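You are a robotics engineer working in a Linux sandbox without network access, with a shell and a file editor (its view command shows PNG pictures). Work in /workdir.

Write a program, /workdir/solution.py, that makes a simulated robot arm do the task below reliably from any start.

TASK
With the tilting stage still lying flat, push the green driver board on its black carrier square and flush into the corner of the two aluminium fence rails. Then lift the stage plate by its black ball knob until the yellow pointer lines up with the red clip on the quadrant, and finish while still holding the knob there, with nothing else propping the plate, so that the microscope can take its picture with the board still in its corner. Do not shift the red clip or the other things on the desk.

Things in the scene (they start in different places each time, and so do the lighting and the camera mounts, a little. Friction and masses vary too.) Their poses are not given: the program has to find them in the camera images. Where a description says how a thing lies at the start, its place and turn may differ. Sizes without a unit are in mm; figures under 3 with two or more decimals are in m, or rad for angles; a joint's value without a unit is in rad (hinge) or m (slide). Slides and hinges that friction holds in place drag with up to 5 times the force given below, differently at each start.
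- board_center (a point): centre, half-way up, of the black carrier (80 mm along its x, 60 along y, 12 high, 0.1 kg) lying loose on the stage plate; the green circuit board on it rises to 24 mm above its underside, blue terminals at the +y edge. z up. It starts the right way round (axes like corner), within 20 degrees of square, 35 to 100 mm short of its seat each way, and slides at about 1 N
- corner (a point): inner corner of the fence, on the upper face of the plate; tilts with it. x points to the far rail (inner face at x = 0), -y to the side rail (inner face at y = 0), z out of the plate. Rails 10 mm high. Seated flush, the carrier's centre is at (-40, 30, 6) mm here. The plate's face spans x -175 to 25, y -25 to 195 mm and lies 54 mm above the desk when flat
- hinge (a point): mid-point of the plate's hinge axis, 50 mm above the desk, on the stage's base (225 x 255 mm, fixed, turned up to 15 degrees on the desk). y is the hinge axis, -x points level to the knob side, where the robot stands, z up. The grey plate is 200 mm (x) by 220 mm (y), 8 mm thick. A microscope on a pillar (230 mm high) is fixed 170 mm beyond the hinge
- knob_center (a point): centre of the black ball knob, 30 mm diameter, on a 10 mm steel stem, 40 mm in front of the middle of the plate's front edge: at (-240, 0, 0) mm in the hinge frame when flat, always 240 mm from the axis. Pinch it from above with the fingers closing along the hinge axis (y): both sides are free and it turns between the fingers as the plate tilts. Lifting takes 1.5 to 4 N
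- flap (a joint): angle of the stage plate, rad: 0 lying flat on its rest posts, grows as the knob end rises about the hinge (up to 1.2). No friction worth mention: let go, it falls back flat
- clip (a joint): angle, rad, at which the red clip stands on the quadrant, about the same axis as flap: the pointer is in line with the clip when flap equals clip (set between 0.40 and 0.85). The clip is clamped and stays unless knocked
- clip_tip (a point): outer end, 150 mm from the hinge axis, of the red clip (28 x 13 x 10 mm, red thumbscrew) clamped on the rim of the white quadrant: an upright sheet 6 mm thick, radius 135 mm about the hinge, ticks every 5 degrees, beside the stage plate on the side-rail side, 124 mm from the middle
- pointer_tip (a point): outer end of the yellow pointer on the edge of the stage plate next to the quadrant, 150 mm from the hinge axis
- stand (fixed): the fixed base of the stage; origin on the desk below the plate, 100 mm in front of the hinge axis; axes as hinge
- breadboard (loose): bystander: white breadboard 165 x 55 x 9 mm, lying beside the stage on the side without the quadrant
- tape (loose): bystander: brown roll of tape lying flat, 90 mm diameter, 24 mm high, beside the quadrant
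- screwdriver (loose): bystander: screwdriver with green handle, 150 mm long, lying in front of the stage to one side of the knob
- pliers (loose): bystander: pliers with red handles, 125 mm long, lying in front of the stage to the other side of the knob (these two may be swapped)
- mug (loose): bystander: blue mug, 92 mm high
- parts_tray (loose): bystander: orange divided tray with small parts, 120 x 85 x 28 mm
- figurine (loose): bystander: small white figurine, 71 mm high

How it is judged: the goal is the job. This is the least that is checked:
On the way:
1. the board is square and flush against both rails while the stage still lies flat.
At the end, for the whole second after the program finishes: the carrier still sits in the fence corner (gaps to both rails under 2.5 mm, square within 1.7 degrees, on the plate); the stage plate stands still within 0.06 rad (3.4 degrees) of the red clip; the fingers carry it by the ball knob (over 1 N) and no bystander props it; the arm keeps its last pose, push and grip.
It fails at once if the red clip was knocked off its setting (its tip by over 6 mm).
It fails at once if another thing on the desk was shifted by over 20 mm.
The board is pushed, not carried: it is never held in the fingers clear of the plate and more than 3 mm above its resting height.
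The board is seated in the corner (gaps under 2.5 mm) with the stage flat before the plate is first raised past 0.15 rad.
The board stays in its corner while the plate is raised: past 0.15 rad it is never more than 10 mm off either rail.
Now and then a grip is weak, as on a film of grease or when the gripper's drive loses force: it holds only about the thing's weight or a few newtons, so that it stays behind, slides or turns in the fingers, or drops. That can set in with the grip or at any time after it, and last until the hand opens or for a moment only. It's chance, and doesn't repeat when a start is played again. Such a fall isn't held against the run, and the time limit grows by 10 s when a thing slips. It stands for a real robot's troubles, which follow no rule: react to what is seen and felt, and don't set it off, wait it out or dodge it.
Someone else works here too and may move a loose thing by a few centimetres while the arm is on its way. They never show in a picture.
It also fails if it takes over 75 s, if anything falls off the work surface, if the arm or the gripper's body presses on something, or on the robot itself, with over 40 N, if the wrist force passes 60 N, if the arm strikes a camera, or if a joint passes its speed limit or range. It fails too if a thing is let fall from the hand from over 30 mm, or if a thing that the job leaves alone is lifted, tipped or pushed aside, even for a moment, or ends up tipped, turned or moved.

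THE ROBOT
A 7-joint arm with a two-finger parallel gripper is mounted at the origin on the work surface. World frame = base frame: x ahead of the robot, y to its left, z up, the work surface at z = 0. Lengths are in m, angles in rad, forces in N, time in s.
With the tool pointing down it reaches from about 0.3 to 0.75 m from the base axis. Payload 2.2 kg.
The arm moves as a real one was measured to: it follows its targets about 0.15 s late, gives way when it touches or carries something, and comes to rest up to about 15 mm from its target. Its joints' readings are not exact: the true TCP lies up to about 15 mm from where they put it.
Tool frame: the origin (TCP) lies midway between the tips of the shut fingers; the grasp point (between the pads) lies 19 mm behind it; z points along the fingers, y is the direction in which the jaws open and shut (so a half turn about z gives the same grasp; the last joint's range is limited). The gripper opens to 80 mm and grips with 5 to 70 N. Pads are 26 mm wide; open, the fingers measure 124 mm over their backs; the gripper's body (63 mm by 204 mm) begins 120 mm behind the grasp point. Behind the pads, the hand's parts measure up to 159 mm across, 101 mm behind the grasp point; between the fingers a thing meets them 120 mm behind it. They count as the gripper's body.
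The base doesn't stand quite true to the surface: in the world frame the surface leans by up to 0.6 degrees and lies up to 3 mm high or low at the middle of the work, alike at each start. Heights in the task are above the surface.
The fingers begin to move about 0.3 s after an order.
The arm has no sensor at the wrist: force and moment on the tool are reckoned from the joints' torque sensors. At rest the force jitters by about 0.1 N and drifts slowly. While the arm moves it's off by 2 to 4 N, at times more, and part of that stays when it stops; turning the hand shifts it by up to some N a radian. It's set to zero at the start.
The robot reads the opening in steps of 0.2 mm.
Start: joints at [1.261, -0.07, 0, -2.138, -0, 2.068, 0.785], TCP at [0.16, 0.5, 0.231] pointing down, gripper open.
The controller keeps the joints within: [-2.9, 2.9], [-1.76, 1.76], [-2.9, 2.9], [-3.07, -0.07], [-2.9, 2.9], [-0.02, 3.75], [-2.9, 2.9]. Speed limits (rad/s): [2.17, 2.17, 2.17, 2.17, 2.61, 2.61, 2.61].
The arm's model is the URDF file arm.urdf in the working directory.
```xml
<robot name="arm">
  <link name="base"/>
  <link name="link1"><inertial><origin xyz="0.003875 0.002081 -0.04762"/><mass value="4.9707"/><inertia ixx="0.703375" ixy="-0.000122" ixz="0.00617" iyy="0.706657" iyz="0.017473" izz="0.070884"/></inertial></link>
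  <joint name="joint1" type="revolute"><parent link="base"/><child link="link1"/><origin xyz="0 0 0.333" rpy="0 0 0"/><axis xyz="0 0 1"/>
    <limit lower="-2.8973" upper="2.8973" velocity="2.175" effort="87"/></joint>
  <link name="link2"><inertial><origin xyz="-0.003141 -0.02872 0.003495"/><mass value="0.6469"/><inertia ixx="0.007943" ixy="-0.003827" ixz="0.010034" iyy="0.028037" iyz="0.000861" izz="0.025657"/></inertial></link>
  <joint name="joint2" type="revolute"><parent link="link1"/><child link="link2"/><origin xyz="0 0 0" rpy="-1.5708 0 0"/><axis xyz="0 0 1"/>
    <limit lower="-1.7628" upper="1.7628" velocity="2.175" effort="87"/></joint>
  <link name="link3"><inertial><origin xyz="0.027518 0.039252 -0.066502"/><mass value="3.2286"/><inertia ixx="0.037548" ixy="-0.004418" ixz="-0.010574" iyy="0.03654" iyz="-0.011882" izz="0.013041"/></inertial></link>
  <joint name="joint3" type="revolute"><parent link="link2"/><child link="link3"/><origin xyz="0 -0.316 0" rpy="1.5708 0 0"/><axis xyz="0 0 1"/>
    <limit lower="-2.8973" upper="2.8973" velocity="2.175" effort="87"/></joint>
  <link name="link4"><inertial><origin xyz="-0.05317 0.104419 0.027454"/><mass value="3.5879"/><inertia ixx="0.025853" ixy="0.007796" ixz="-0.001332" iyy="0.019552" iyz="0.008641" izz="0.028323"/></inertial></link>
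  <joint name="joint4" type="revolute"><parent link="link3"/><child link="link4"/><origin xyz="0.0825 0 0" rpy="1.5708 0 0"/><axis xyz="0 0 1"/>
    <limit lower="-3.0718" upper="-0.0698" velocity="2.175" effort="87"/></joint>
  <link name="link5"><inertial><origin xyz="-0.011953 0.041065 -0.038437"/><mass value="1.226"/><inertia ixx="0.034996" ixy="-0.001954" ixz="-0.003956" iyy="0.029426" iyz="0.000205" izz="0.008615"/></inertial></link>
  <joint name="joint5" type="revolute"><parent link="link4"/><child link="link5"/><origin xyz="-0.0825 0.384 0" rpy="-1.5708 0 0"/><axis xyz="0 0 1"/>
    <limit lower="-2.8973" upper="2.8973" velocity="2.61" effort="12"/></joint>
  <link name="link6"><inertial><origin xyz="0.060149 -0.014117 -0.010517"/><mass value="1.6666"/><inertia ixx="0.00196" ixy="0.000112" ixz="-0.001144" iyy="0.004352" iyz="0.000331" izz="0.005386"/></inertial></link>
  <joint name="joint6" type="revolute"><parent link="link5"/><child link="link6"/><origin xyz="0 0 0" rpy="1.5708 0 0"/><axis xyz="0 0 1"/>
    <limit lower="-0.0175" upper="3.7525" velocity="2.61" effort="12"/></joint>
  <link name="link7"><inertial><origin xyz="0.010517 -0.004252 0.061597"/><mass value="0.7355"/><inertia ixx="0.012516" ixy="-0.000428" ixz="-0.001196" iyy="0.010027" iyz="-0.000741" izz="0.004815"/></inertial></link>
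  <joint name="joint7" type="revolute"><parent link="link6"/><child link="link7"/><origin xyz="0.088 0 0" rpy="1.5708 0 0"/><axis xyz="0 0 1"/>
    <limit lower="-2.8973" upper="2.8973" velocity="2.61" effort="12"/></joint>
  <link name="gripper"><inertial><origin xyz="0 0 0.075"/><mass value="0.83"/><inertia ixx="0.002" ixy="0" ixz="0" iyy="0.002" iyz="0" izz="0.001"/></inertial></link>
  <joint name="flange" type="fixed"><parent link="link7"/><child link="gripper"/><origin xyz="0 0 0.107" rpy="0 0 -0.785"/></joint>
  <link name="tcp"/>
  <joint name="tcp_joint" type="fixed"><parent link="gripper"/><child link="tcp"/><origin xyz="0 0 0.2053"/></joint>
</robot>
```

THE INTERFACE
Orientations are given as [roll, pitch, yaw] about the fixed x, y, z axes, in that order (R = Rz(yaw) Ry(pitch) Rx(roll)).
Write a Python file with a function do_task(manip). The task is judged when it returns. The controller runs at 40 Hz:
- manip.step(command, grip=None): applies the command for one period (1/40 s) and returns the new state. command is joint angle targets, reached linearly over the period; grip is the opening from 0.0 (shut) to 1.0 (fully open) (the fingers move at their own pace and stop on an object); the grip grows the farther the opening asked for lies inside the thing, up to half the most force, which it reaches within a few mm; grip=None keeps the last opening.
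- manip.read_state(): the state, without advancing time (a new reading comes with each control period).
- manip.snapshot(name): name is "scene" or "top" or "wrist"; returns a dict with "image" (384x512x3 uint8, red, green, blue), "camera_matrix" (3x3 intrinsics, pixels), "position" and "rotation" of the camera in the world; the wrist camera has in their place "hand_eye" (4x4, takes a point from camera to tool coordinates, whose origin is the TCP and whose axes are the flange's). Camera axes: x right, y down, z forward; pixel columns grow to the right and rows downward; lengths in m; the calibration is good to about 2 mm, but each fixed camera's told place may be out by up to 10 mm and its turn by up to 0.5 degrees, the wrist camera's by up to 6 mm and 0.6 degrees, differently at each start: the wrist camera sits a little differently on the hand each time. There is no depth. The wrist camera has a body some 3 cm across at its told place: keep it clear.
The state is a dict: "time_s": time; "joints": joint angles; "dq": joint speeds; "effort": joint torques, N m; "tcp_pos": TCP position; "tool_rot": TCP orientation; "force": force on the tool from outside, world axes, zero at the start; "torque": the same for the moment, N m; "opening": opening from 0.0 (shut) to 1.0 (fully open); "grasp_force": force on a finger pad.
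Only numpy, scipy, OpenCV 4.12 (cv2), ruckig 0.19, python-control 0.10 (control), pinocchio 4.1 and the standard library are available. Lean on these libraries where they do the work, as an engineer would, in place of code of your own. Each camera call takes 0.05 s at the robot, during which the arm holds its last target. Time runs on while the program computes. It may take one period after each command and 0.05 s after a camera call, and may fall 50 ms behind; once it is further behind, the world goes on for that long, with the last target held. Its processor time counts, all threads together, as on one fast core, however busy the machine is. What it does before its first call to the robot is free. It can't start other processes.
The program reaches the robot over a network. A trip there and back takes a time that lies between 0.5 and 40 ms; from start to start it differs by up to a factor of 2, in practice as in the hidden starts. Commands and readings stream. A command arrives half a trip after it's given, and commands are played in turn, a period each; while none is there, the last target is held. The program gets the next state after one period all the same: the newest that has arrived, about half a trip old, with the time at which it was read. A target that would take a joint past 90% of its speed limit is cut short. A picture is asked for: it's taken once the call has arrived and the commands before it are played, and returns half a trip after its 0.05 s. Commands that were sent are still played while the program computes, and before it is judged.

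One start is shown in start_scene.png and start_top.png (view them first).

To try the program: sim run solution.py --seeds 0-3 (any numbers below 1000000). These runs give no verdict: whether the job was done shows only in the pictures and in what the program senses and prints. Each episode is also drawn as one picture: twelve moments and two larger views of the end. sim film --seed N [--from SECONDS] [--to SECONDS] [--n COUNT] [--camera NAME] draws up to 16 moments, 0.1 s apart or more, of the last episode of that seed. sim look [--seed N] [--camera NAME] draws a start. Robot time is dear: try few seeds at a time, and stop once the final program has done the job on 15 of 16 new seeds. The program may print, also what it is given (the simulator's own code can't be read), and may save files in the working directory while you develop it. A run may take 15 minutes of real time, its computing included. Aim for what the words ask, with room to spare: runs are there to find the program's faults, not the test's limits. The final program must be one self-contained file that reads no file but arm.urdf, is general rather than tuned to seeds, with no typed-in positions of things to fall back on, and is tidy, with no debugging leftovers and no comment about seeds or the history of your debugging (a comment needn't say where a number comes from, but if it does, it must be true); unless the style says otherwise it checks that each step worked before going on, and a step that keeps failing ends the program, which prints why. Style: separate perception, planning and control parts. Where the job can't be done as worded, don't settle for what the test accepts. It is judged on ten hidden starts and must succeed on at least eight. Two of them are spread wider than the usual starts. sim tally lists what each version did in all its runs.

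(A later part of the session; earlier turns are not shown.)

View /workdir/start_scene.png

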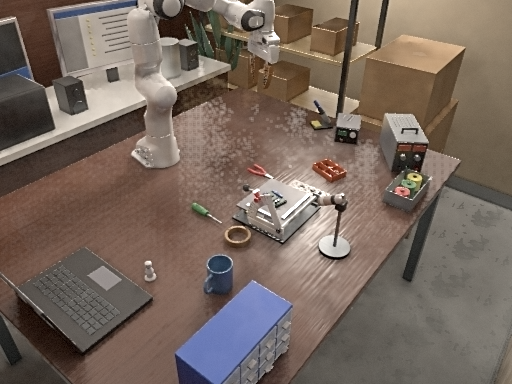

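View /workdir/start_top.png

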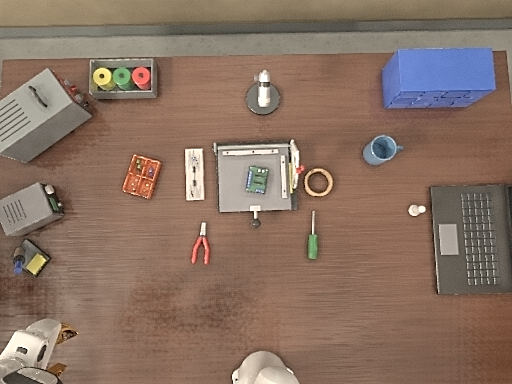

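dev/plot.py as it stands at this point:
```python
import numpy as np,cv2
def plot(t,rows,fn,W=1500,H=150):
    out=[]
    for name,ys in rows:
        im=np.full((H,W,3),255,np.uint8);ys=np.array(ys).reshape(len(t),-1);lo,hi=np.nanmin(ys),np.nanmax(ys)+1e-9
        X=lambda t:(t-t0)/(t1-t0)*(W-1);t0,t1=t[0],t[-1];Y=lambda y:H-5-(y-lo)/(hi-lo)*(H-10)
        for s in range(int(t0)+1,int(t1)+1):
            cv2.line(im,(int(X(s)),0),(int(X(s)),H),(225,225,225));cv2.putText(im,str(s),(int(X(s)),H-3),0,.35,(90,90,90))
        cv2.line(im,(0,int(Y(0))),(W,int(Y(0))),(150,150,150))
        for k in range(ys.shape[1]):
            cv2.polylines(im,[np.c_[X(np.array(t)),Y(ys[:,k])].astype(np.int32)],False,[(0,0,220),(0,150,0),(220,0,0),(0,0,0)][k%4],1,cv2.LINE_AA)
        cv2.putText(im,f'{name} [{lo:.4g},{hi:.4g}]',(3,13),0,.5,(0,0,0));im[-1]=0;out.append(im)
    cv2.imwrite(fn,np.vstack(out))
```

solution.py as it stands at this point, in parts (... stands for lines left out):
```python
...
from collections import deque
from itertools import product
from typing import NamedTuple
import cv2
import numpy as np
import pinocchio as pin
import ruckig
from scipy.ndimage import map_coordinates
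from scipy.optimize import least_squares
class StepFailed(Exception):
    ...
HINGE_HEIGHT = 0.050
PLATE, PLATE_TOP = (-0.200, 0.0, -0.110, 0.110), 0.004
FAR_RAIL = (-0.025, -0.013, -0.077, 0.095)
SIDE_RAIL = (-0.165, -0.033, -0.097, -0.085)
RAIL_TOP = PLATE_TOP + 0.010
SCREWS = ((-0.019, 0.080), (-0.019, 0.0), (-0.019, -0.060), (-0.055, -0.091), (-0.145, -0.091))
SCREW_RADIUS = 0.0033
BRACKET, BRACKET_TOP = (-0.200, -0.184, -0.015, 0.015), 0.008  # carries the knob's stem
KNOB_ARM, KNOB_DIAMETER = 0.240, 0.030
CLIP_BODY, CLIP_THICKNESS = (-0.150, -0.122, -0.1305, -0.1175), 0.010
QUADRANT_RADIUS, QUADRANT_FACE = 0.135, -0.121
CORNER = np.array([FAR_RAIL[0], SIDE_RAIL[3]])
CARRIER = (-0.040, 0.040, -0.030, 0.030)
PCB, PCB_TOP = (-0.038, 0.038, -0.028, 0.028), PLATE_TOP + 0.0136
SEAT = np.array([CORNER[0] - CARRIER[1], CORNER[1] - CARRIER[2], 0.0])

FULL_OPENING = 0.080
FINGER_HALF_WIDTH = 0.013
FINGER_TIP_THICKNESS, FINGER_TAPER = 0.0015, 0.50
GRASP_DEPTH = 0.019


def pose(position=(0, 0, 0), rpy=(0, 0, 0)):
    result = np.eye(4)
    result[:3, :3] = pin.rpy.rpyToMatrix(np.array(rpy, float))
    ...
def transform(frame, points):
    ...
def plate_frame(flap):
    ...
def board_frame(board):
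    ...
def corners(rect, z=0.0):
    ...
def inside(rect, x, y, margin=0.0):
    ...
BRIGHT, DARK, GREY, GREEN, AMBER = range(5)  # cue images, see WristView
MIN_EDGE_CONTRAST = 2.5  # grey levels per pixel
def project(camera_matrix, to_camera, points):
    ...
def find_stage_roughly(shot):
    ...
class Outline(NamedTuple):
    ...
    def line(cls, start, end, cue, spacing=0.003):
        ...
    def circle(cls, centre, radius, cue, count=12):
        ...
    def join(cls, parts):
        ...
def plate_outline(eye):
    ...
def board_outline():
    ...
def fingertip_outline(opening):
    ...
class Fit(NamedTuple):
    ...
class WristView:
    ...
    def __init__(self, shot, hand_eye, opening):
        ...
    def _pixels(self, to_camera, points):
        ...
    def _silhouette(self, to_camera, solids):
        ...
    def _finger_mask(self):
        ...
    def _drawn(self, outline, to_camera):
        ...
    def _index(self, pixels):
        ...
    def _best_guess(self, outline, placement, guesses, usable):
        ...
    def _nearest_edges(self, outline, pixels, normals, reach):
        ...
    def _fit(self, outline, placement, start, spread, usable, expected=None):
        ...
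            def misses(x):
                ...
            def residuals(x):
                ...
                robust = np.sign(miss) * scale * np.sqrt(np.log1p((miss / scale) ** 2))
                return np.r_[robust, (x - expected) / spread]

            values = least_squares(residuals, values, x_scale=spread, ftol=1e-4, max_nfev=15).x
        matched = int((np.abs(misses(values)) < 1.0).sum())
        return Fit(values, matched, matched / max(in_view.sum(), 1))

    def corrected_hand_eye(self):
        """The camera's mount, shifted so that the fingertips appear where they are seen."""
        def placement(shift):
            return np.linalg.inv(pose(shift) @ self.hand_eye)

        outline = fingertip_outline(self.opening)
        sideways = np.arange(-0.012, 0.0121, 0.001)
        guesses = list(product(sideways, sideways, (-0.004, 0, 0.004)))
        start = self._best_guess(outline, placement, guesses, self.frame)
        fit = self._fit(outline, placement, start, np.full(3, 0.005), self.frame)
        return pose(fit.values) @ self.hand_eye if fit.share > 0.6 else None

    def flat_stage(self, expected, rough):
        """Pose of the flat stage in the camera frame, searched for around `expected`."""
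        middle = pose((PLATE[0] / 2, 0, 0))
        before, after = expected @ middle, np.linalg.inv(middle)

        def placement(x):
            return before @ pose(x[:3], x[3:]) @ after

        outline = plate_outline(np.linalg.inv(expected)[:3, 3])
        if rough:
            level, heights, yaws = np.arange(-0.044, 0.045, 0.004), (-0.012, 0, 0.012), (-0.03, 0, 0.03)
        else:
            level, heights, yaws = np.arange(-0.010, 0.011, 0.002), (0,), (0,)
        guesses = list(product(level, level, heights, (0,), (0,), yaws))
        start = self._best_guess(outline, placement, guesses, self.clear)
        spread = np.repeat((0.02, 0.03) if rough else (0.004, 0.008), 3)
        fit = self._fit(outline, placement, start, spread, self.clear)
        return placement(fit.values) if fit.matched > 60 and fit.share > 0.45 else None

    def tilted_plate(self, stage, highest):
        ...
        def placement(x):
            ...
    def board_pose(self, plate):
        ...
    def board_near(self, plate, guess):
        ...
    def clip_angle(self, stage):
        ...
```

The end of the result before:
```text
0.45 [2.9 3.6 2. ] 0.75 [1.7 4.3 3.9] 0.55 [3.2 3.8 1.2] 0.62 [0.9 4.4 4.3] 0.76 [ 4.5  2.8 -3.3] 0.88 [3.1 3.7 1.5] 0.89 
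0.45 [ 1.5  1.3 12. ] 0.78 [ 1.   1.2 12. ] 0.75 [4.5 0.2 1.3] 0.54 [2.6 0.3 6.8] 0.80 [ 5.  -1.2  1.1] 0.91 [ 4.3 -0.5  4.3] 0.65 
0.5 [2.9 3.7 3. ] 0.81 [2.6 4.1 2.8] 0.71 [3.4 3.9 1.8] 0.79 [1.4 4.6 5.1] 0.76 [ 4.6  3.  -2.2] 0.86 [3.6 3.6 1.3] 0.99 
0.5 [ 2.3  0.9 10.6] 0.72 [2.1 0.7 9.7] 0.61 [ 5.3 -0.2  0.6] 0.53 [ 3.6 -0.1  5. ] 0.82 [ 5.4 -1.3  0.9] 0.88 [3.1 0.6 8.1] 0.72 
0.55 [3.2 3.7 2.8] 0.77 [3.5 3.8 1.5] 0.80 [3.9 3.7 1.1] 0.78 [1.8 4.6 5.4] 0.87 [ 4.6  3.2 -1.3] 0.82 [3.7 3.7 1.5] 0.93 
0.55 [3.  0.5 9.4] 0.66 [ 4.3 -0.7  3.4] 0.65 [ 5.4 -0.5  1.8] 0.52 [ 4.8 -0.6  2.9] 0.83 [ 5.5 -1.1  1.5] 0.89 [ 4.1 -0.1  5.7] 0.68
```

```bash
cd /workdir; python3 - <<'E'
s=open('solution.py').read()
s=s.replace('0.0015, 0.50','0.0015, 0.55')
a=s.index('    def corrected_hand_eye');b=s.index('    def flat_stage')
s=s[:a]+'''    def corrected_hand_eye(self):
        """The camera's mount, shifted sideways so that the fingertips are where they are seen."""
        def placement(shift):
            return np.linalg.inv(self.hand_eye @ pose((*shift, 0)))

        outline = fingertip_outline(self.opening)
        guesses = list(product(np.arange(-0.012, 0.0121, 0.001), repeat=2))
        start = self._best_guess(outline, placement, guesses, self.frame)
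        fit = self._fit(outline, placement, start, np.full(2, 0.005), self.frame)
        return np.linalg.inv(placement(fit.values)) if fit.share > 0.35 else None

'''+s[b:]
s+='''

class Perception:
    """Keeps the stage's pose up to date in the frame of the arm's own readings.

    The readings' errors vary with the arm's pose, so the stage is measured anew in every picture.
    """

    def __init__(self, manip):
        self.manip = manip
        self.hand_eye = None
        self.stage = None
        self.stage_is_rough = True
        self.view = None
        self.tool = None

    def survey_desk(self):
        for _ in range(3):
            self.stage = find_stage_roughly(self.manip.snapshot("top"))
            if self.stage is not None:
                return
        raise StepFailed("the top camera does not show the stage")

    def _take_picture(self):
        shot = self.manip.snapshot("wrist")
        state = self.manip.read_state()
        if self.hand_eye is None:
            self.hand_eye = np.array(shot["hand_eye"])
        self.tool = pose(state["tcp_pos"], state["tool_rot"])
        self.view = WristView(shot, self.hand_eye, state["opening"] * FULL_OPENING)

    def _stage_in_camera(self):
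        return np.linalg.inv(self.tool @ self.hand_eye) @ self.stage

    def _remount_camera(self, hand_eye):
        self.stage = self.tool @ hand_eye @ self._stage_in_camera()
        self.hand_eye = hand_eye

    def look(self):
        """Measure the flat stage in a new picture, which the queries below then use."""
        for rough in (self.stage_is_rough, True, True):
            self._take_picture()
            seen = self.view.flat_stage(self._stage_in_camera(), rough)
            if seen is not None:
                self.stage, self.stage_is_rough = self.tool @ self.hand_eye @ seen, False
                return
        raise StepFailed("the wrist camera does not show the plate lying flat")

    def board(self):
        return self.view.board_pose(self._stage_in_camera())

    def board_at_seat(self):
        return self.view.board_near(self._stage_in_camera(), SEAT)

    def clip_angle(self):
        return self.view.clip_angle(self._stage_in_camera())

    def calibrate_on_fingertips(self):
        hand_eye = self.view.corrected_hand_eye()
        if hand_eye is not None:
            self._remount_camera(hand_eye)
        return hand_eye is not None

    def calibrate_on_touch(self):
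        """With the fingertips on the plate: correct the camera's distance from them.

        False if they are too high for that, and so stand on something else.
        """
        height = self.tool_on_stage(self.tool)[2, 3] - PLATE_TOP
        if abs(height) > 0.009:
            return False
        sight = self.hand_eye[:3, 3] / self.hand_eye[2, 3]
        self._remount_camera(pose(-height * sight) @ self.hand_eye)
        return True

    def tool_on_stage(self, tool):
        return np.linalg.inv(self.stage) @ tool

    def look_at_raised_plate(self, expected_flap):
        """The raised plate as a new picture shows it, or None if it is not near that angle."""
        for _ in range(3):
            self._take_picture()
            seen = self.view.tilted_plate(self._stage_in_camera(), expected_flap)
            if seen is not None:
                flap, plate = seen
                knob = transform(self.hand_eye @ plate, (-KNOB_ARM, 0, 0))
                return RaisedPlate(flap, knob, self.view.board_near(plate, SEAT))
        return None


class RaisedPlate(NamedTuple):
    flap: float
    knob_in_hand: np.ndarray
    board: np.ndarray | None


# ------------------------------------------------------------------ planning

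TO_FAR_RAIL, TO_SIDE_RAIL = 0, 1
HOVER_HEIGHT = PLATE_TOP + 0.045
PUSH_HEIGHT = PLATE_TOP + 0.006
STAND_OFF = 0.010        # between the fingers and the carrier before a push
LEAN_ON_RAIL = 0.002     # a push along a rail aims this far into it
KNOB_HAND_PITCH = -0.25  # leans the hand back so that the camera sees the raised plate


def hand_down(position, yaw=0.0, pitch=0.0):
    return pose(position, (np.pi, pitch, yaw))


CLIP_VIEWS = (hand_down((-0.10, -0.05, 0.19)), hand_down((-0.13, -0.07, 0.20)))
PLATE_VIEWS = (hand_down((-0.11, 0.0, 0.10)), hand_down((-0.10, -0.02, 0.13)))


class Push(NamedTuple):
    """Tool poses in the stage frame for one push with the edges of both fingers."""
    hover: np.ndarray
    start: np.ndarray
    contact: np.ndarray
    end: np.ndarray
    opening: float


def rail_gaps(board):
    """Widest gap between the carrier and the far rail, and the side rail."""
    rear_right, front_right, front_left, _ = transform(board_frame(board), corners(CARRIER))
    return np.array([CORNER[0] - min(front_right[0], front_left[0]),
                     max(front_right[1], rear_right[1]) - CORNER[1]])


def is_seated(board, gap=0.0012, skew=np.radians(0.9)):
    return board is not None and rail_gaps(board).max() < gap and abs(board[2]) < skew


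def choose_rail(board):
    """The side rail first, unless the knob's bracket is in the way; then the wider gap."""
    gaps = rail_gaps(board)
    if gaps[TO_SIDE_RAIL] < 0.005:
        return int(gaps.argmax())
    outline = transform(board_frame(board), corners(CARRIER))
    blocked = outline[:, 0].min() < BRACKET[1] + 0.003 and board[1] > BRACKET[3]
    return TO_FAR_RAIL if blocked else TO_SIDE_RAIL


def plan_push(board, rail):
    """Two spread fingers on one face steer the carrier and leave it square to the rail."""
    if rail == TO_FAR_RAIL:
        at_face, opening = hand_down((CARRIER[0] - FINGER_HALF_WIDTH, 0, PUSH_HEIGHT)), 0.030
    else:
        at_face = hand_down((0, CARRIER[3] + FINGER_HALF_WIDTH, PUSH_HEIGHT), -np.pi / 2)
        opening = 0.048
    goal = SEAT.copy()
    other = 1 - rail
    if rail_gaps(board)[other] < 0.005:
        goal[other] += LEAN_ON_RAIL * np.sign(CORNER[other] - SEAT[other])
    else:
        goal[other] = board[other]
    contact = board_frame(board) @ at_face
    start = contact @ pose((-STAND_OFF, 0, 0))
    return Push(at_height(start, HOVER_HEIGHT), start, contact, board_frame(goal) @ at_face, opening)


def at_height(tool, height):
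    return pose((0, 0, height - tool[2, 3])) @ tool


def knob_grasp(flap, back_off=0.0):
    """Tool pose that has the knob between the pads at this flap angle."""
    knob = transform(plate_frame(flap), (-KNOB_ARM, 0, 0))
    return hand_down(knob, pitch=KNOB_HAND_PITCH) @ pose((0, 0, GRASP_DEPTH - back_off))


def pose_error(goal, actual):
    """Shift and rotation vector, in the poses' parent axes, from `actual` to `goal`."""
    return np.r_[goal[:3, 3] - actual[:3, 3], pin.log3(goal[:3, :3] @ actual[:3, :3].T)]


def displaced(frame, change):
    """The inverse of pose_error: `frame` moved by a shift and a rotation vector."""
    result = pose(frame[:3, 3] + change[:3])
    result[:3, :3] = pin.exp3(change[3:]) @ frame[:3, :3]
    return result


def straight_path(start, end):
    change = pose_error(end, start)
    return lambda s: displaced(start, s * change)


# ------------------------------------------------------------------- control

PERIOD = 1 / 40
LAG_PERIODS = 7
TRIM_GAIN = 3.0  # 1/s
TRIM_LIMIT = np.repeat((0.020, 0.09), 3)
JOINT_SPEED = 1.4
LAST_JOINT_LIMIT = 2.70
FORCE_LIMIT = 25.0


class Kinematics:
    def __init__(self):
        self.model = pin.buildModelFromUrdf("arm.urdf")
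        self.data = self.model.createData()
        self.tcp = self.model.getFrameId("tcp")

    def forward(self, joints):
        pin.framesForwardKinematics(self.model, self.data, joints)
        return self.data.oMf[self.tcp].homogeneous

    def inverse(self, tool, near):
        """Joints with the elbow upright; it swings aside only to keep the last joint in range."""
        joints = self._solve(tool, near, 2, 0.0)
        if joints[6] > LAST_JOINT_LIMIT:
            joints = self._solve(tool, near, 6, LAST_JOINT_LIMIT)
        if (np.any(joints < self.model.lowerPositionLimit + 0.05)
                or np.any(joints > self.model.upperPositionLimit - 0.05)):
            raise StepFailed("a pose that is needed lies beyond a joint's range")
        return joints

    def _solve(self, tool, near, held, value):
        joints = np.array(near)
        joints[held] = value
        free = np.arange(7) != held
        for _ in range(40):
            error = pose_error(tool, self.forward(joints))
            if np.abs(error).max() < 1e-5:
                return joints
            jacobian = pin.computeFrameJacobian(self.model, self.data, joints, self.tcp,
                                                pin.LOCAL_WORLD_ALIGNED)
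            step = np.linalg.lstsq(jacobian[:, free], error)[0]
            joints[free] += step * min(1, 0.3 / np.abs(step).max())
        raise StepFailed("a pose that is needed is out of reach")


class Arm:
    """Follows tool paths. An integral trim takes out the offset that joint friction leaves."""

    def __init__(self, manip):
        self.manip = manip
        self.kinematics = Kinematics()
        self.state = manip.read_state()
        self.joints = np.array(self.state["joints"])
        self.target = self.tool
        self.past_targets = deque([self.target] * LAG_PERIODS, LAG_PERIODS)
        self.forces = deque([self.state["force"]], 6)
        self.trim = np.zeros(6)
        self.grip = None

    @property
    def tool(self):
        return pose(self.state["tcp_pos"], self.state["tool_rot"])

    @property
    def opening(self):
        return self.state["opening"] * FULL_OPENING

    @property
    def force(self):
        return np.mean(self.forces, axis=0)

    @property
    def error(self):
        return pose_error(self.past_targets[0], self.tool)

    def set_opening(self, opening):
        self.grip = opening / FULL_OPENING

    def _step(self, target, soft):
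        """One period. The trim rests along the unit vectors in `soft`, so the arm yields there."""
        error = self.error
        for axis in soft:
            error[:3] -= axis * (axis @ error[:3])
        pace = pose_error(self.past_targets[1], self.past_targets[0]) / PERIOD
        gain = TRIM_GAIN / (1 + np.sum((pace / np.repeat((0.10, 0.4), 3)) ** 2))
        self.trim = np.clip(self.trim + gain * PERIOD * error, -TRIM_LIMIT, TRIM_LIMIT)
        self.joints = self.kinematics.inverse(displaced(target, self.trim), self.joints)
        self.state = self.manip.step(self.joints, self.grip)
        self.target = target
        self.past_targets.append(target)
        self.forces.append(self.state["force"])

    def _timing(self, path, speed):
        """Path parameter for each period, within the tool speed and the joints' speed."""
        samples = 12
        poses = [path(s) for s in np.linspace(0, 1, samples + 1)]
        joints = [self.joints]
        for tool in poses:
            joints.append(self.kinematics.inverse(tool, joints[-1]))
        travel = np.linalg.norm(np.diff(np.array(poses)[:, :3, 3], axis=0), axis=1).sum()
        turn = samples * np.abs(np.diff(joints[1:], axis=0)).max()
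        limits = ruckig.InputParameter(1)
        limits.current_position, limits.target_position = [0.0], [1.0]
        limits.max_velocity = [1 / max(travel / speed, turn / JOINT_SPEED, 0.01)]
        limits.max_acceleration = [1 / max(travel / 0.6, turn / 3.0, 0.01)]
        limits.max_jerk = [8 * limits.max_acceleration[0]]
        profile = ruckig.Trajectory(1)
        ruckig.Ruckig(1).calculate(limits, profile)
        times = np.linspace(0, profile.duration, int(profile.duration / PERIOD) + 2)[1:]
        return [profile.at_time(t)[0][0] for t in times]

    def follow(self, path, speed, until=None, soft=()):
        """Run along `path(0..1)`. True if `until()` ended the motion early."""
        limit = max(FORCE_LIMIT, np.linalg.norm(self.force) + 5)
        for s in self._timing(path, speed):
            self._step(path(s), soft)
            if until and until():
                return True
            if np.linalg.norm(self.force) > limit:
                self.relax()
                raise StepFailed("the hand ran into something")
        return False

    def move(self, goal, speed=0.25, until=None, soft=()):
        return self.follow(straight_path(self.target, goal), speed, until, soft)

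    def move_until_blocked(self, goal, speed, force, lag):
        """Move, yielding along the way. True once it is resisted by `force` or held back by `lag`."""
        way = goal[:3, 3] - self.target[:3, 3]
        way /= max(np.linalg.norm(way), 1e-9)
        unloaded = self.force

        def blocked():
            return (unloaded - self.force) @ way > force or self.error[:3] @ way > lag

        return self.move(goal, speed, blocked, [way])

    def relax(self):
        """Stop pressing: bring the target back to where the tool is."""
        path = straight_path(self.target, self.tool)
        for s in np.linspace(0, 1, 7)[1:]:
            self._step(path(s), np.eye(3))

    def hold(self, seconds, until=None, soft=()):
        for _ in range(round(seconds / PERIOD)):
            self._step(self.target, soft)
            if until and until():
                return True
        return False

    def settle(self):
        """Wait until the arm is at its target and the fingers at their opening."""
        def arrived():
            error = pose_error(self.target, self.tool)
            return (np.linalg.norm(error[:3]) < 0.002 and np.linalg.norm(error[3:]) < 0.02
                    and np.abs(self.state["dq"]).max() < 0.02
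                    and (self.grip is None or abs(self.state["opening"] - self.grip) < 0.015))

        self.hold(0.15)
        self.hold(1.0, arrived)


# ------------------------------------------------------------- task sequence

MAX_PUSHES = 7
MAX_LIFTS = 4
KNOB_OPENING = 0.066
FLAP_TOLERANCE = 0.012
SLIP_LIMIT = 0.006


class Task:
    def __init__(self, manip):
        self.arm = Arm(manip)
        self.eyes = Perception(manip)
        self.touched_plate = False

    def run(self):
        self.eyes.survey_desk()
        clip = self.read_clip()
        self.calibrate_camera()
        board = self.find_board()
        for _ in range(MAX_LIFTS):
            self.seat_board(board)
            if self.grasp_knob() and self.raise_plate(clip):
                return
            self.put_plate_down()
            board = self.find_board(look_afresh=True)
        raise StepFailed(f"the plate was not held at the clip in {MAX_LIFTS} tries")

    def report(self, message):
        print(f"{self.arm.state['time_s']:5.1f} s  {message}")

    def move(self, goal, speed=0.25):
        self.arm.move(self.eyes.stage @ goal, speed)

    def look_from(self, goal, speed=0.25):
        self.move(goal, speed)
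        self.arm.settle()
        self.eyes.look()

    def rise(self):
        self.move(at_height(self.eyes.tool_on_stage(self.arm.target), HOVER_HEIGHT))

    def read_clip(self):
        for viewpoint in CLIP_VIEWS:
            self.look_from(viewpoint, speed=0.45)
            clip = self.eyes.clip_angle()
            if clip is not None:
                self.report(f"the clip stands at {clip:.3f} rad")
                return clip
        raise StepFailed("the red clip is not to be seen on the quadrant")

    def calibrate_camera(self):
        self.arm.set_opening(0.048)
        for viewpoint in PLATE_VIEWS:
            self.look_from(viewpoint)
            if self.eyes.calibrate_on_fingertips():
                return
        raise StepFailed("the wrist camera does not show the fingertips")

    def find_board(self, look_afresh=False):
        board = None if look_afresh else self.eyes.board()
        for viewpoint in PLATE_VIEWS:
            if board is None:
                self.look_from(viewpoint)
                board = self.eyes.board()
        if board is None:
            raise StepFailed("the board is not to be seen on the plate")
        far, side = 1000 * rail_gaps(board)
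        self.report(f"board: {far:.1f} mm off the far rail, {side:.1f} mm off the side rail, "
                    f"turned {np.degrees(board[2]):.1f} degrees")
        return board

    def seat_board(self, board):
        for _ in range(MAX_PUSHES):
            if is_seated(board):
                return
            push = self.line_up(board, choose_rail(board))
            if self.lower_fingers(push):
                self.push_home(push)
            self.rise()
            self.arm.settle()
            self.eyes.look()
            board = self.find_board()
        if not is_seated(board):
            raise StepFailed(f"the board is not in the corner after {MAX_PUSHES} pushes")

    def line_up(self, board, rail):
        """Hover over the start of a push, following the board if it has been moved meanwhile."""
        push = plan_push(board, rail)
        self.arm.set_opening(push.opening)
        for _ in range(3):
            self.look_from(push.hover)
            before, board = board, self.find_board()
            push = plan_push(board, rail)
            if np.linalg.norm((board - before)[:2]) < 0.010:
                break
        self.move(push.hover)
        return push

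    def lower_fingers(self, push):
        """Down beside the carrier; the first time, on to the plate to learn its exact height."""
        arm, stage = self.arm, self.eyes.stage
        if arm.move_until_blocked(stage @ push.start, 0.06, force=8, lag=0.010):
            self.report("the fingers came down on something")
            arm.relax()
            return False
        if not self.touched_plate:
            below = stage @ at_height(push.start, PLATE_TOP - 0.022)
            touching = arm.move_until_blocked(below, 0.02, force=6, lag=0.008)
            arm.hold(0.2, soft=np.eye(3))
            self.eyes.look()
            self.touched_plate = touching and self.eyes.calibrate_on_touch()
            arm.relax()
            if not self.touched_plate:
                self.report("the fingers did not meet the plate where it was seen")
                return False
            self.move(push.start)
        return True

    def push_home(self, push):
        """Slide the carrier to the rail, press it lightly against it and back off."""
        arm, stage = self.arm, self.eyes.stage
        self.move(push.contact, 0.04)
        if not arm.move_until_blocked(stage @ push.end, 0.05, force=12, lag=0.018):
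            arm.move_until_blocked(stage @ push.end @ pose((0.025, 0, 0)), 0.02, force=7, lag=0.012)
        arm.hold(0.2, soft=[arm.target[:3, 0]])
        arm.relax()
        arm.move(arm.target @ pose((-0.015, 0, 0)), 0.08)

    def holds_knob(self):
        return abs(self.arm.opening - KNOB_DIAMETER) < 0.005 and self.arm.state["grasp_force"] > 0.3

    def grasp_knob(self):
        arm = self.arm
        arm.set_opening(KNOB_OPENING)
        self.look_from(at_height(knob_grasp(0), HOVER_HEIGHT))
        if arm.move_until_blocked(self.eyes.stage @ knob_grasp(0), 0.10, force=10, lag=0.014):
            self.report("the way down to the knob is blocked")
            return False
        arm.settle()
        self.eyes.look()
        self.move(knob_grasp(0))
        arm.set_opening(0.0)
        arm.hold(0.4)
        if not arm.hold(2.0, self.holds_knob, soft=np.eye(3)):
            self.report("the fingers missed the knob")
            return False
        arm.hold(0.3, soft=np.eye(3))
        self.eyes.look()
        return True

    def hand_flap(self):
        """The flap angle that goes with where the hand is."""
        x, _, z = transform(self.eyes.tool_on_stage(self.arm.tool), (0, 0, -GRASP_DEPTH))
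        return np.arctan2(z, -x)

    def swing(self, angle, speed):
        """Carry the grasp point about the hinge by `angle`. False if the knob is lost."""
        arm, stage = self.arm, self.eyes.stage
        start = self.eyes.tool_on_stage(arm.target)
        knob = transform(start, (0, 0, -GRASP_DEPTH))

        def arc(s):
            return stage @ pose(transform(plate_frame(s * angle), knob) - knob) @ start

        def lost():
            return not self.holds_knob()

        return not (arm.follow(arc, speed, lost, [stage[:3, 1]])
                    or arm.hold(0.5, lost, [stage[:3, 1]]))

    def raise_plate(self, clip):
        """Lift to the clip and check there, by camera, the angle, the grip and the board."""
        remaining = clip
        for _ in range(4):
            if not self.swing(remaining, 0.08):
                self.report("the knob slipped out of the fingers")
                return False
            plate = self.eyes.look_at_raised_plate(self.hand_flap())
            self.report(f"{self.hand_flap()} {plate} {self.arm.state['grasp_force']}")
            if plate is None:
                return True
            remaining = clip - plate.flap
            if abs(remaining) < FLAP_TOLERANCE:
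                return True
        return False

    def put_plate_down(self):
        arm = self.arm
        arm.relax()
        if self.holds_knob():
            self.swing(-self.hand_flap(), 0.10)
        arm.set_opening(KNOB_OPENING)
        arm.settle()
        self.move(at_height(knob_grasp(0), max(HOVER_HEIGHT, self.eyes.tool_on_stage(arm.target)[2, 3])))


def do_task(manip):
    try:
        Task(manip).run()
    except StepFailed as reason:
        print(f"Stopped: {reason}.")
'''
open('solution.py','w').write(s)
E
cat > dev/wrap.py <<'E'


import pickle,traceback
_do=do_task
class _M:
    def __init__(s,m): s.m=m;s.log=[];s.shots=[];s.ev=[]
    def read_state(s): return s.m.read_state()
    def step(s,q,g=None):
        st=s.m.step(q,g);t=s.task
        s.log.append(dict(st,cmd=np.array(q),target=t.arm.target,err=t.arm.error,trim=t.arm.trim,stage=t.eyes.stage));return st
    def snapshot(s,n):
        r=s.m.snapshot(n);s.shots.append(dict(r,name=n,st=s.m.read_state(),i=len(s.log),X=s.task.eyes.hand_eye,S=s.task.eyes.stage));return r
def do_task(manip):
    np.set_printoptions(precision=4,suppress=True,linewidth=200)
    m=_M(manip);m.task=Task(m)
    try: m.task.run()
    except Exception: print(traceback.format_exc())
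    X=m.task.eyes.hand_eye
    print('HE',(X-m.shots[1]['hand_eye'])[:3,3]*1e3)
    m.snapshot('scene');m.snapshot('top')
    fn='data/r_%d_%d.pkl'%tuple(m.shots[1]['S'][:2,3]*1e3);print(fn)
    pickle.dump((m.shots,m.log,X),open(fn,'wb'))
E
cat > dev/run.sh <<'E'
cd /workdir; cat solution.py dev/wrap.py > dev/logged.py; sim run dev/logged.py --seeds $1
E
sh dev/run.sh 2
```

```text
seed 2: ran (39.48 s, 0.44 s of it while the program computed)
  peaks (forces smoothed over 0.04 s; joint_speed as a share of its limit): {'wrist_N': 19.58, 'joint_speed': 0.65}
  printed:
      3.4 s  the clip stands at 0.687 rad
      5.5 s  board: 57.2 mm off the far rail, 96.4 mm off the side rail, turned -16.8 degrees
      9.7 s  board: 57.2 mm off the far rail, 96.4 mm off the side rail, turned -16.7 degrees
     18.7 s  board: 47.0 mm off the far rail, -0.1 mm off the side rail, turned 0.1 degrees
     21.7 s  board: 47.1 mm off the far rail, 0.3 mm off the side rail, turned 0.3 degrees
     28.1 s  board: -0.1 mm off the far rail, -0.0 mm off the side rail, turned 0.1 degrees
     37.0 s  0.691282929247024 RaisedPlate(flap=np.float64(0.7018666381382821), knob_in_hand=array([-0.0021, -0.006 , -0.0241]), board=None) 34.999988079071045
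     37.9 s  0.6741660481252364 RaisedPlate(flap=np.float64(0.685906268543042), knob_in_hand=array([-0.002 , -0.0066, -0.0239]), board=None) 35.000007301568985
    HE [ 5.5135 -1.1043  0.7738]
    data/r_695_-135.pkl
seed 2 drawn, picture: /workdir/pics/film_4_2.png
1 run
```

View /workdir/pics/film_4_2.png

```bash
cd /workdir; cat > dev/show.py <<'E'
import sys,pickle,time;sys.path[:0]=['.','dev']
from solution import *
from plot import plot
np.set_printoptions(precision=2,suppress=True,linewidth=200)
sh,log,X=pickle.load(open(sys.argv[1],'rb'))
t=np.array([l['time_s'] for l in log]);g=lambda k:np.array([l[k] for l in log])
R=log[-1]['stage'][:3,:3]
p=np.array([transform(np.linalg.inv(l['stage']),l['tcp_pos']) for l in log])*1e3
plot(t,[('xy',np.clip(p[:,:2],-250,120)),('z',np.clip(p[:,2]-4,-5,20)),('err',np.clip(g('err')[:,:3]@R*1e3,-15,15)),('rerr',np.clip(g('err')[:,3:]@R,-.05,.05)),('trim',g('trim')[:,:3]@R*1e3),('rtrim',g('trim')[:,3:]@R),('F',g('force')@R),('grip',np.c_[g('opening')*80,g('grasp_force')])],'z.png')
of=WristView._fit;last={}
def f(self,o,pl,*a,**k):
    r=of(self,o,pl,*a,**k);last['f']=(r.matched,round(float(r.share),2));
    for p in self._pixels(pl(r.values),o.points): cv2.circle(last['im'],tuple(np.int32(p*16)),4,(0,0,255),-1,cv2.LINE_AA,4)
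    return r
WristView._fit=f;ims=[]
for s in sh[1:]:
    last['im']=s['image'][...,::-1].copy();ims.append(last['im']);st=s['st']
    cv2.putText(last['im'],'%.1f'%st['time_s'],(5,20),0,.6,(0,255,255))
    if s['name']!='wrist':continue
    T=pose(st['tcp_pos'],st['tool_rot']);v=WristView(s,X,st['opening']*.08);C=np.linalg.inv(T@X)@s['S']
    x,_,z=transform(np.linalg.inv(s['S'])@T,(0,0,-GRASP_DEPTH));fl=np.arctan2(z,-x)
    print('%.1f'%st['time_s'],end=' ')
    if st['grasp_force']>.3 and fl>.1:
        r=v.tilted_plate(C,fl);print('flap',fl,r and r[0],last['f'],r and v.board_near(r[1],SEAT),last['f']);continue
    P=v.flat_stage(C,s is sh[1])
    if P is None: print('fail',last['f']);continue
    S=T@X@P;print('S',S[:3,3]*1e3,np.degrees(pin.rpy.matrixToRpy(S[:3,:3])),'tcp',(np.linalg.inv(S)@T)[:3,3]*1e3,last['f'],end=' ')
    b=v.board_pose(P);print('B',None if b is None else b*[1e3,1e3,57.3],last['f'],v.clip_angle(P))
while len(ims)%4: ims.append(ims[0]*0)
cv2.imwrite('z0.png',np.vstack([np.hstack(ims[k:k+4]) for k in range(0,len(ims),4)]))
E
python3 dev/show.py data/r_695_-135.pkl
```

View /workdir/z.png

View /workdir/z0.png

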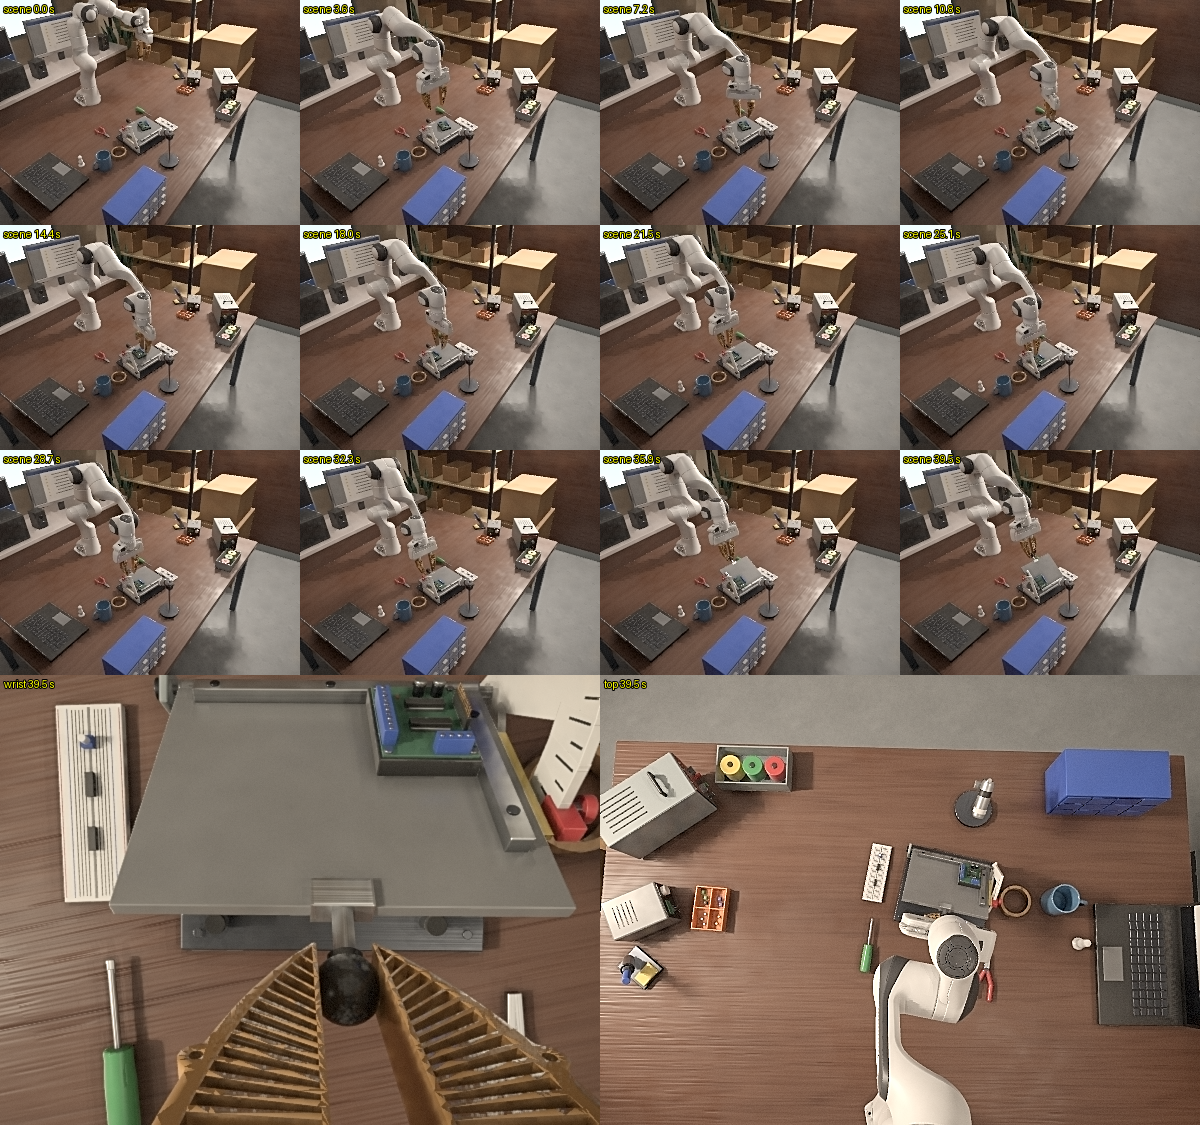

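```text
3.4 S [ 690.71 -145.93   51.92] [ -1.16  -0.58 -10.64] tcp [-96.49 -40.94 189.11] (362, 0.89) B [-111.95   28.43  -16.68] (109, 0.85) 0.6864093465930503
5.5 S [ 692.21 -140.41   52.83] [ -1.04  -0.65 -10.33] tcp [-116.69   -6.92  100.6 ] (324, 0.88) B [-111.89   28.61  -16.73] (111, 0.92) 0.7003280480828898
9.8 S [ 692.81 -139.36   54.53] [ -0.85  -0.66 -10.3 ] tcp [-91.8   79.34  47.29] (173, 0.93) B [-111.86   28.62  -16.69] (119, 0.93) None
12.2 flap 0.23564285669579724 0.21577252272124672 (71, 0.76) None (0, 0.0)
18.8 S [ 691.2  -139.37   52.39] [ -0.66  -0.53 -10.28] tcp [-110.05    3.47   49.78] (316, 0.94) B [-111.98  -55.14    0.06] (119, 0.93) None
21.8 S [ 690.7  -136.92   51.43] [ -0.77  -0.48 -10.38] tcp [-174.45  -58.82   50.22] (164, 0.79) B [-111.97  -54.92    0.31] (122, 0.95) 0.6847009726493293
28.1 S [ 690.28 -138.08   51.13] [ -0.89  -0.47 -10.21] tcp [-132.25  -56.09   48.76] (235, 0.86) B [-64.89 -55.08   0.09] (116, 0.91) 0.6916917392452908
30.5 S [ 693.85 -130.05   55.49] [ -1.28  -0.87 -10.11] tcp [-236.21   -7.82   47.35] (189, 0.86) B None (0, 0.0) None
32.7 S [ 693.04 -126.35   55.89] [-1.18 -0.84 -9.92] tcp [-231.71   -4.26  -20.14] (108, 0.76) B None (108, 0.76) None
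34.1 S [ 693.52 -125.91   55.05] [-1.   -0.8  -9.97] tcp [-235.24   -0.86  -16.77] (112, 0.82) B None (112, 0.82) None
37.0 flap 0.6910195792407378 0.7026016512473666 (178, 0.46) None (50, 0.39)
38.0 flap 0.6729501995238527 0.684180908921367 (175, 0.45) None (51, 0.4)
```

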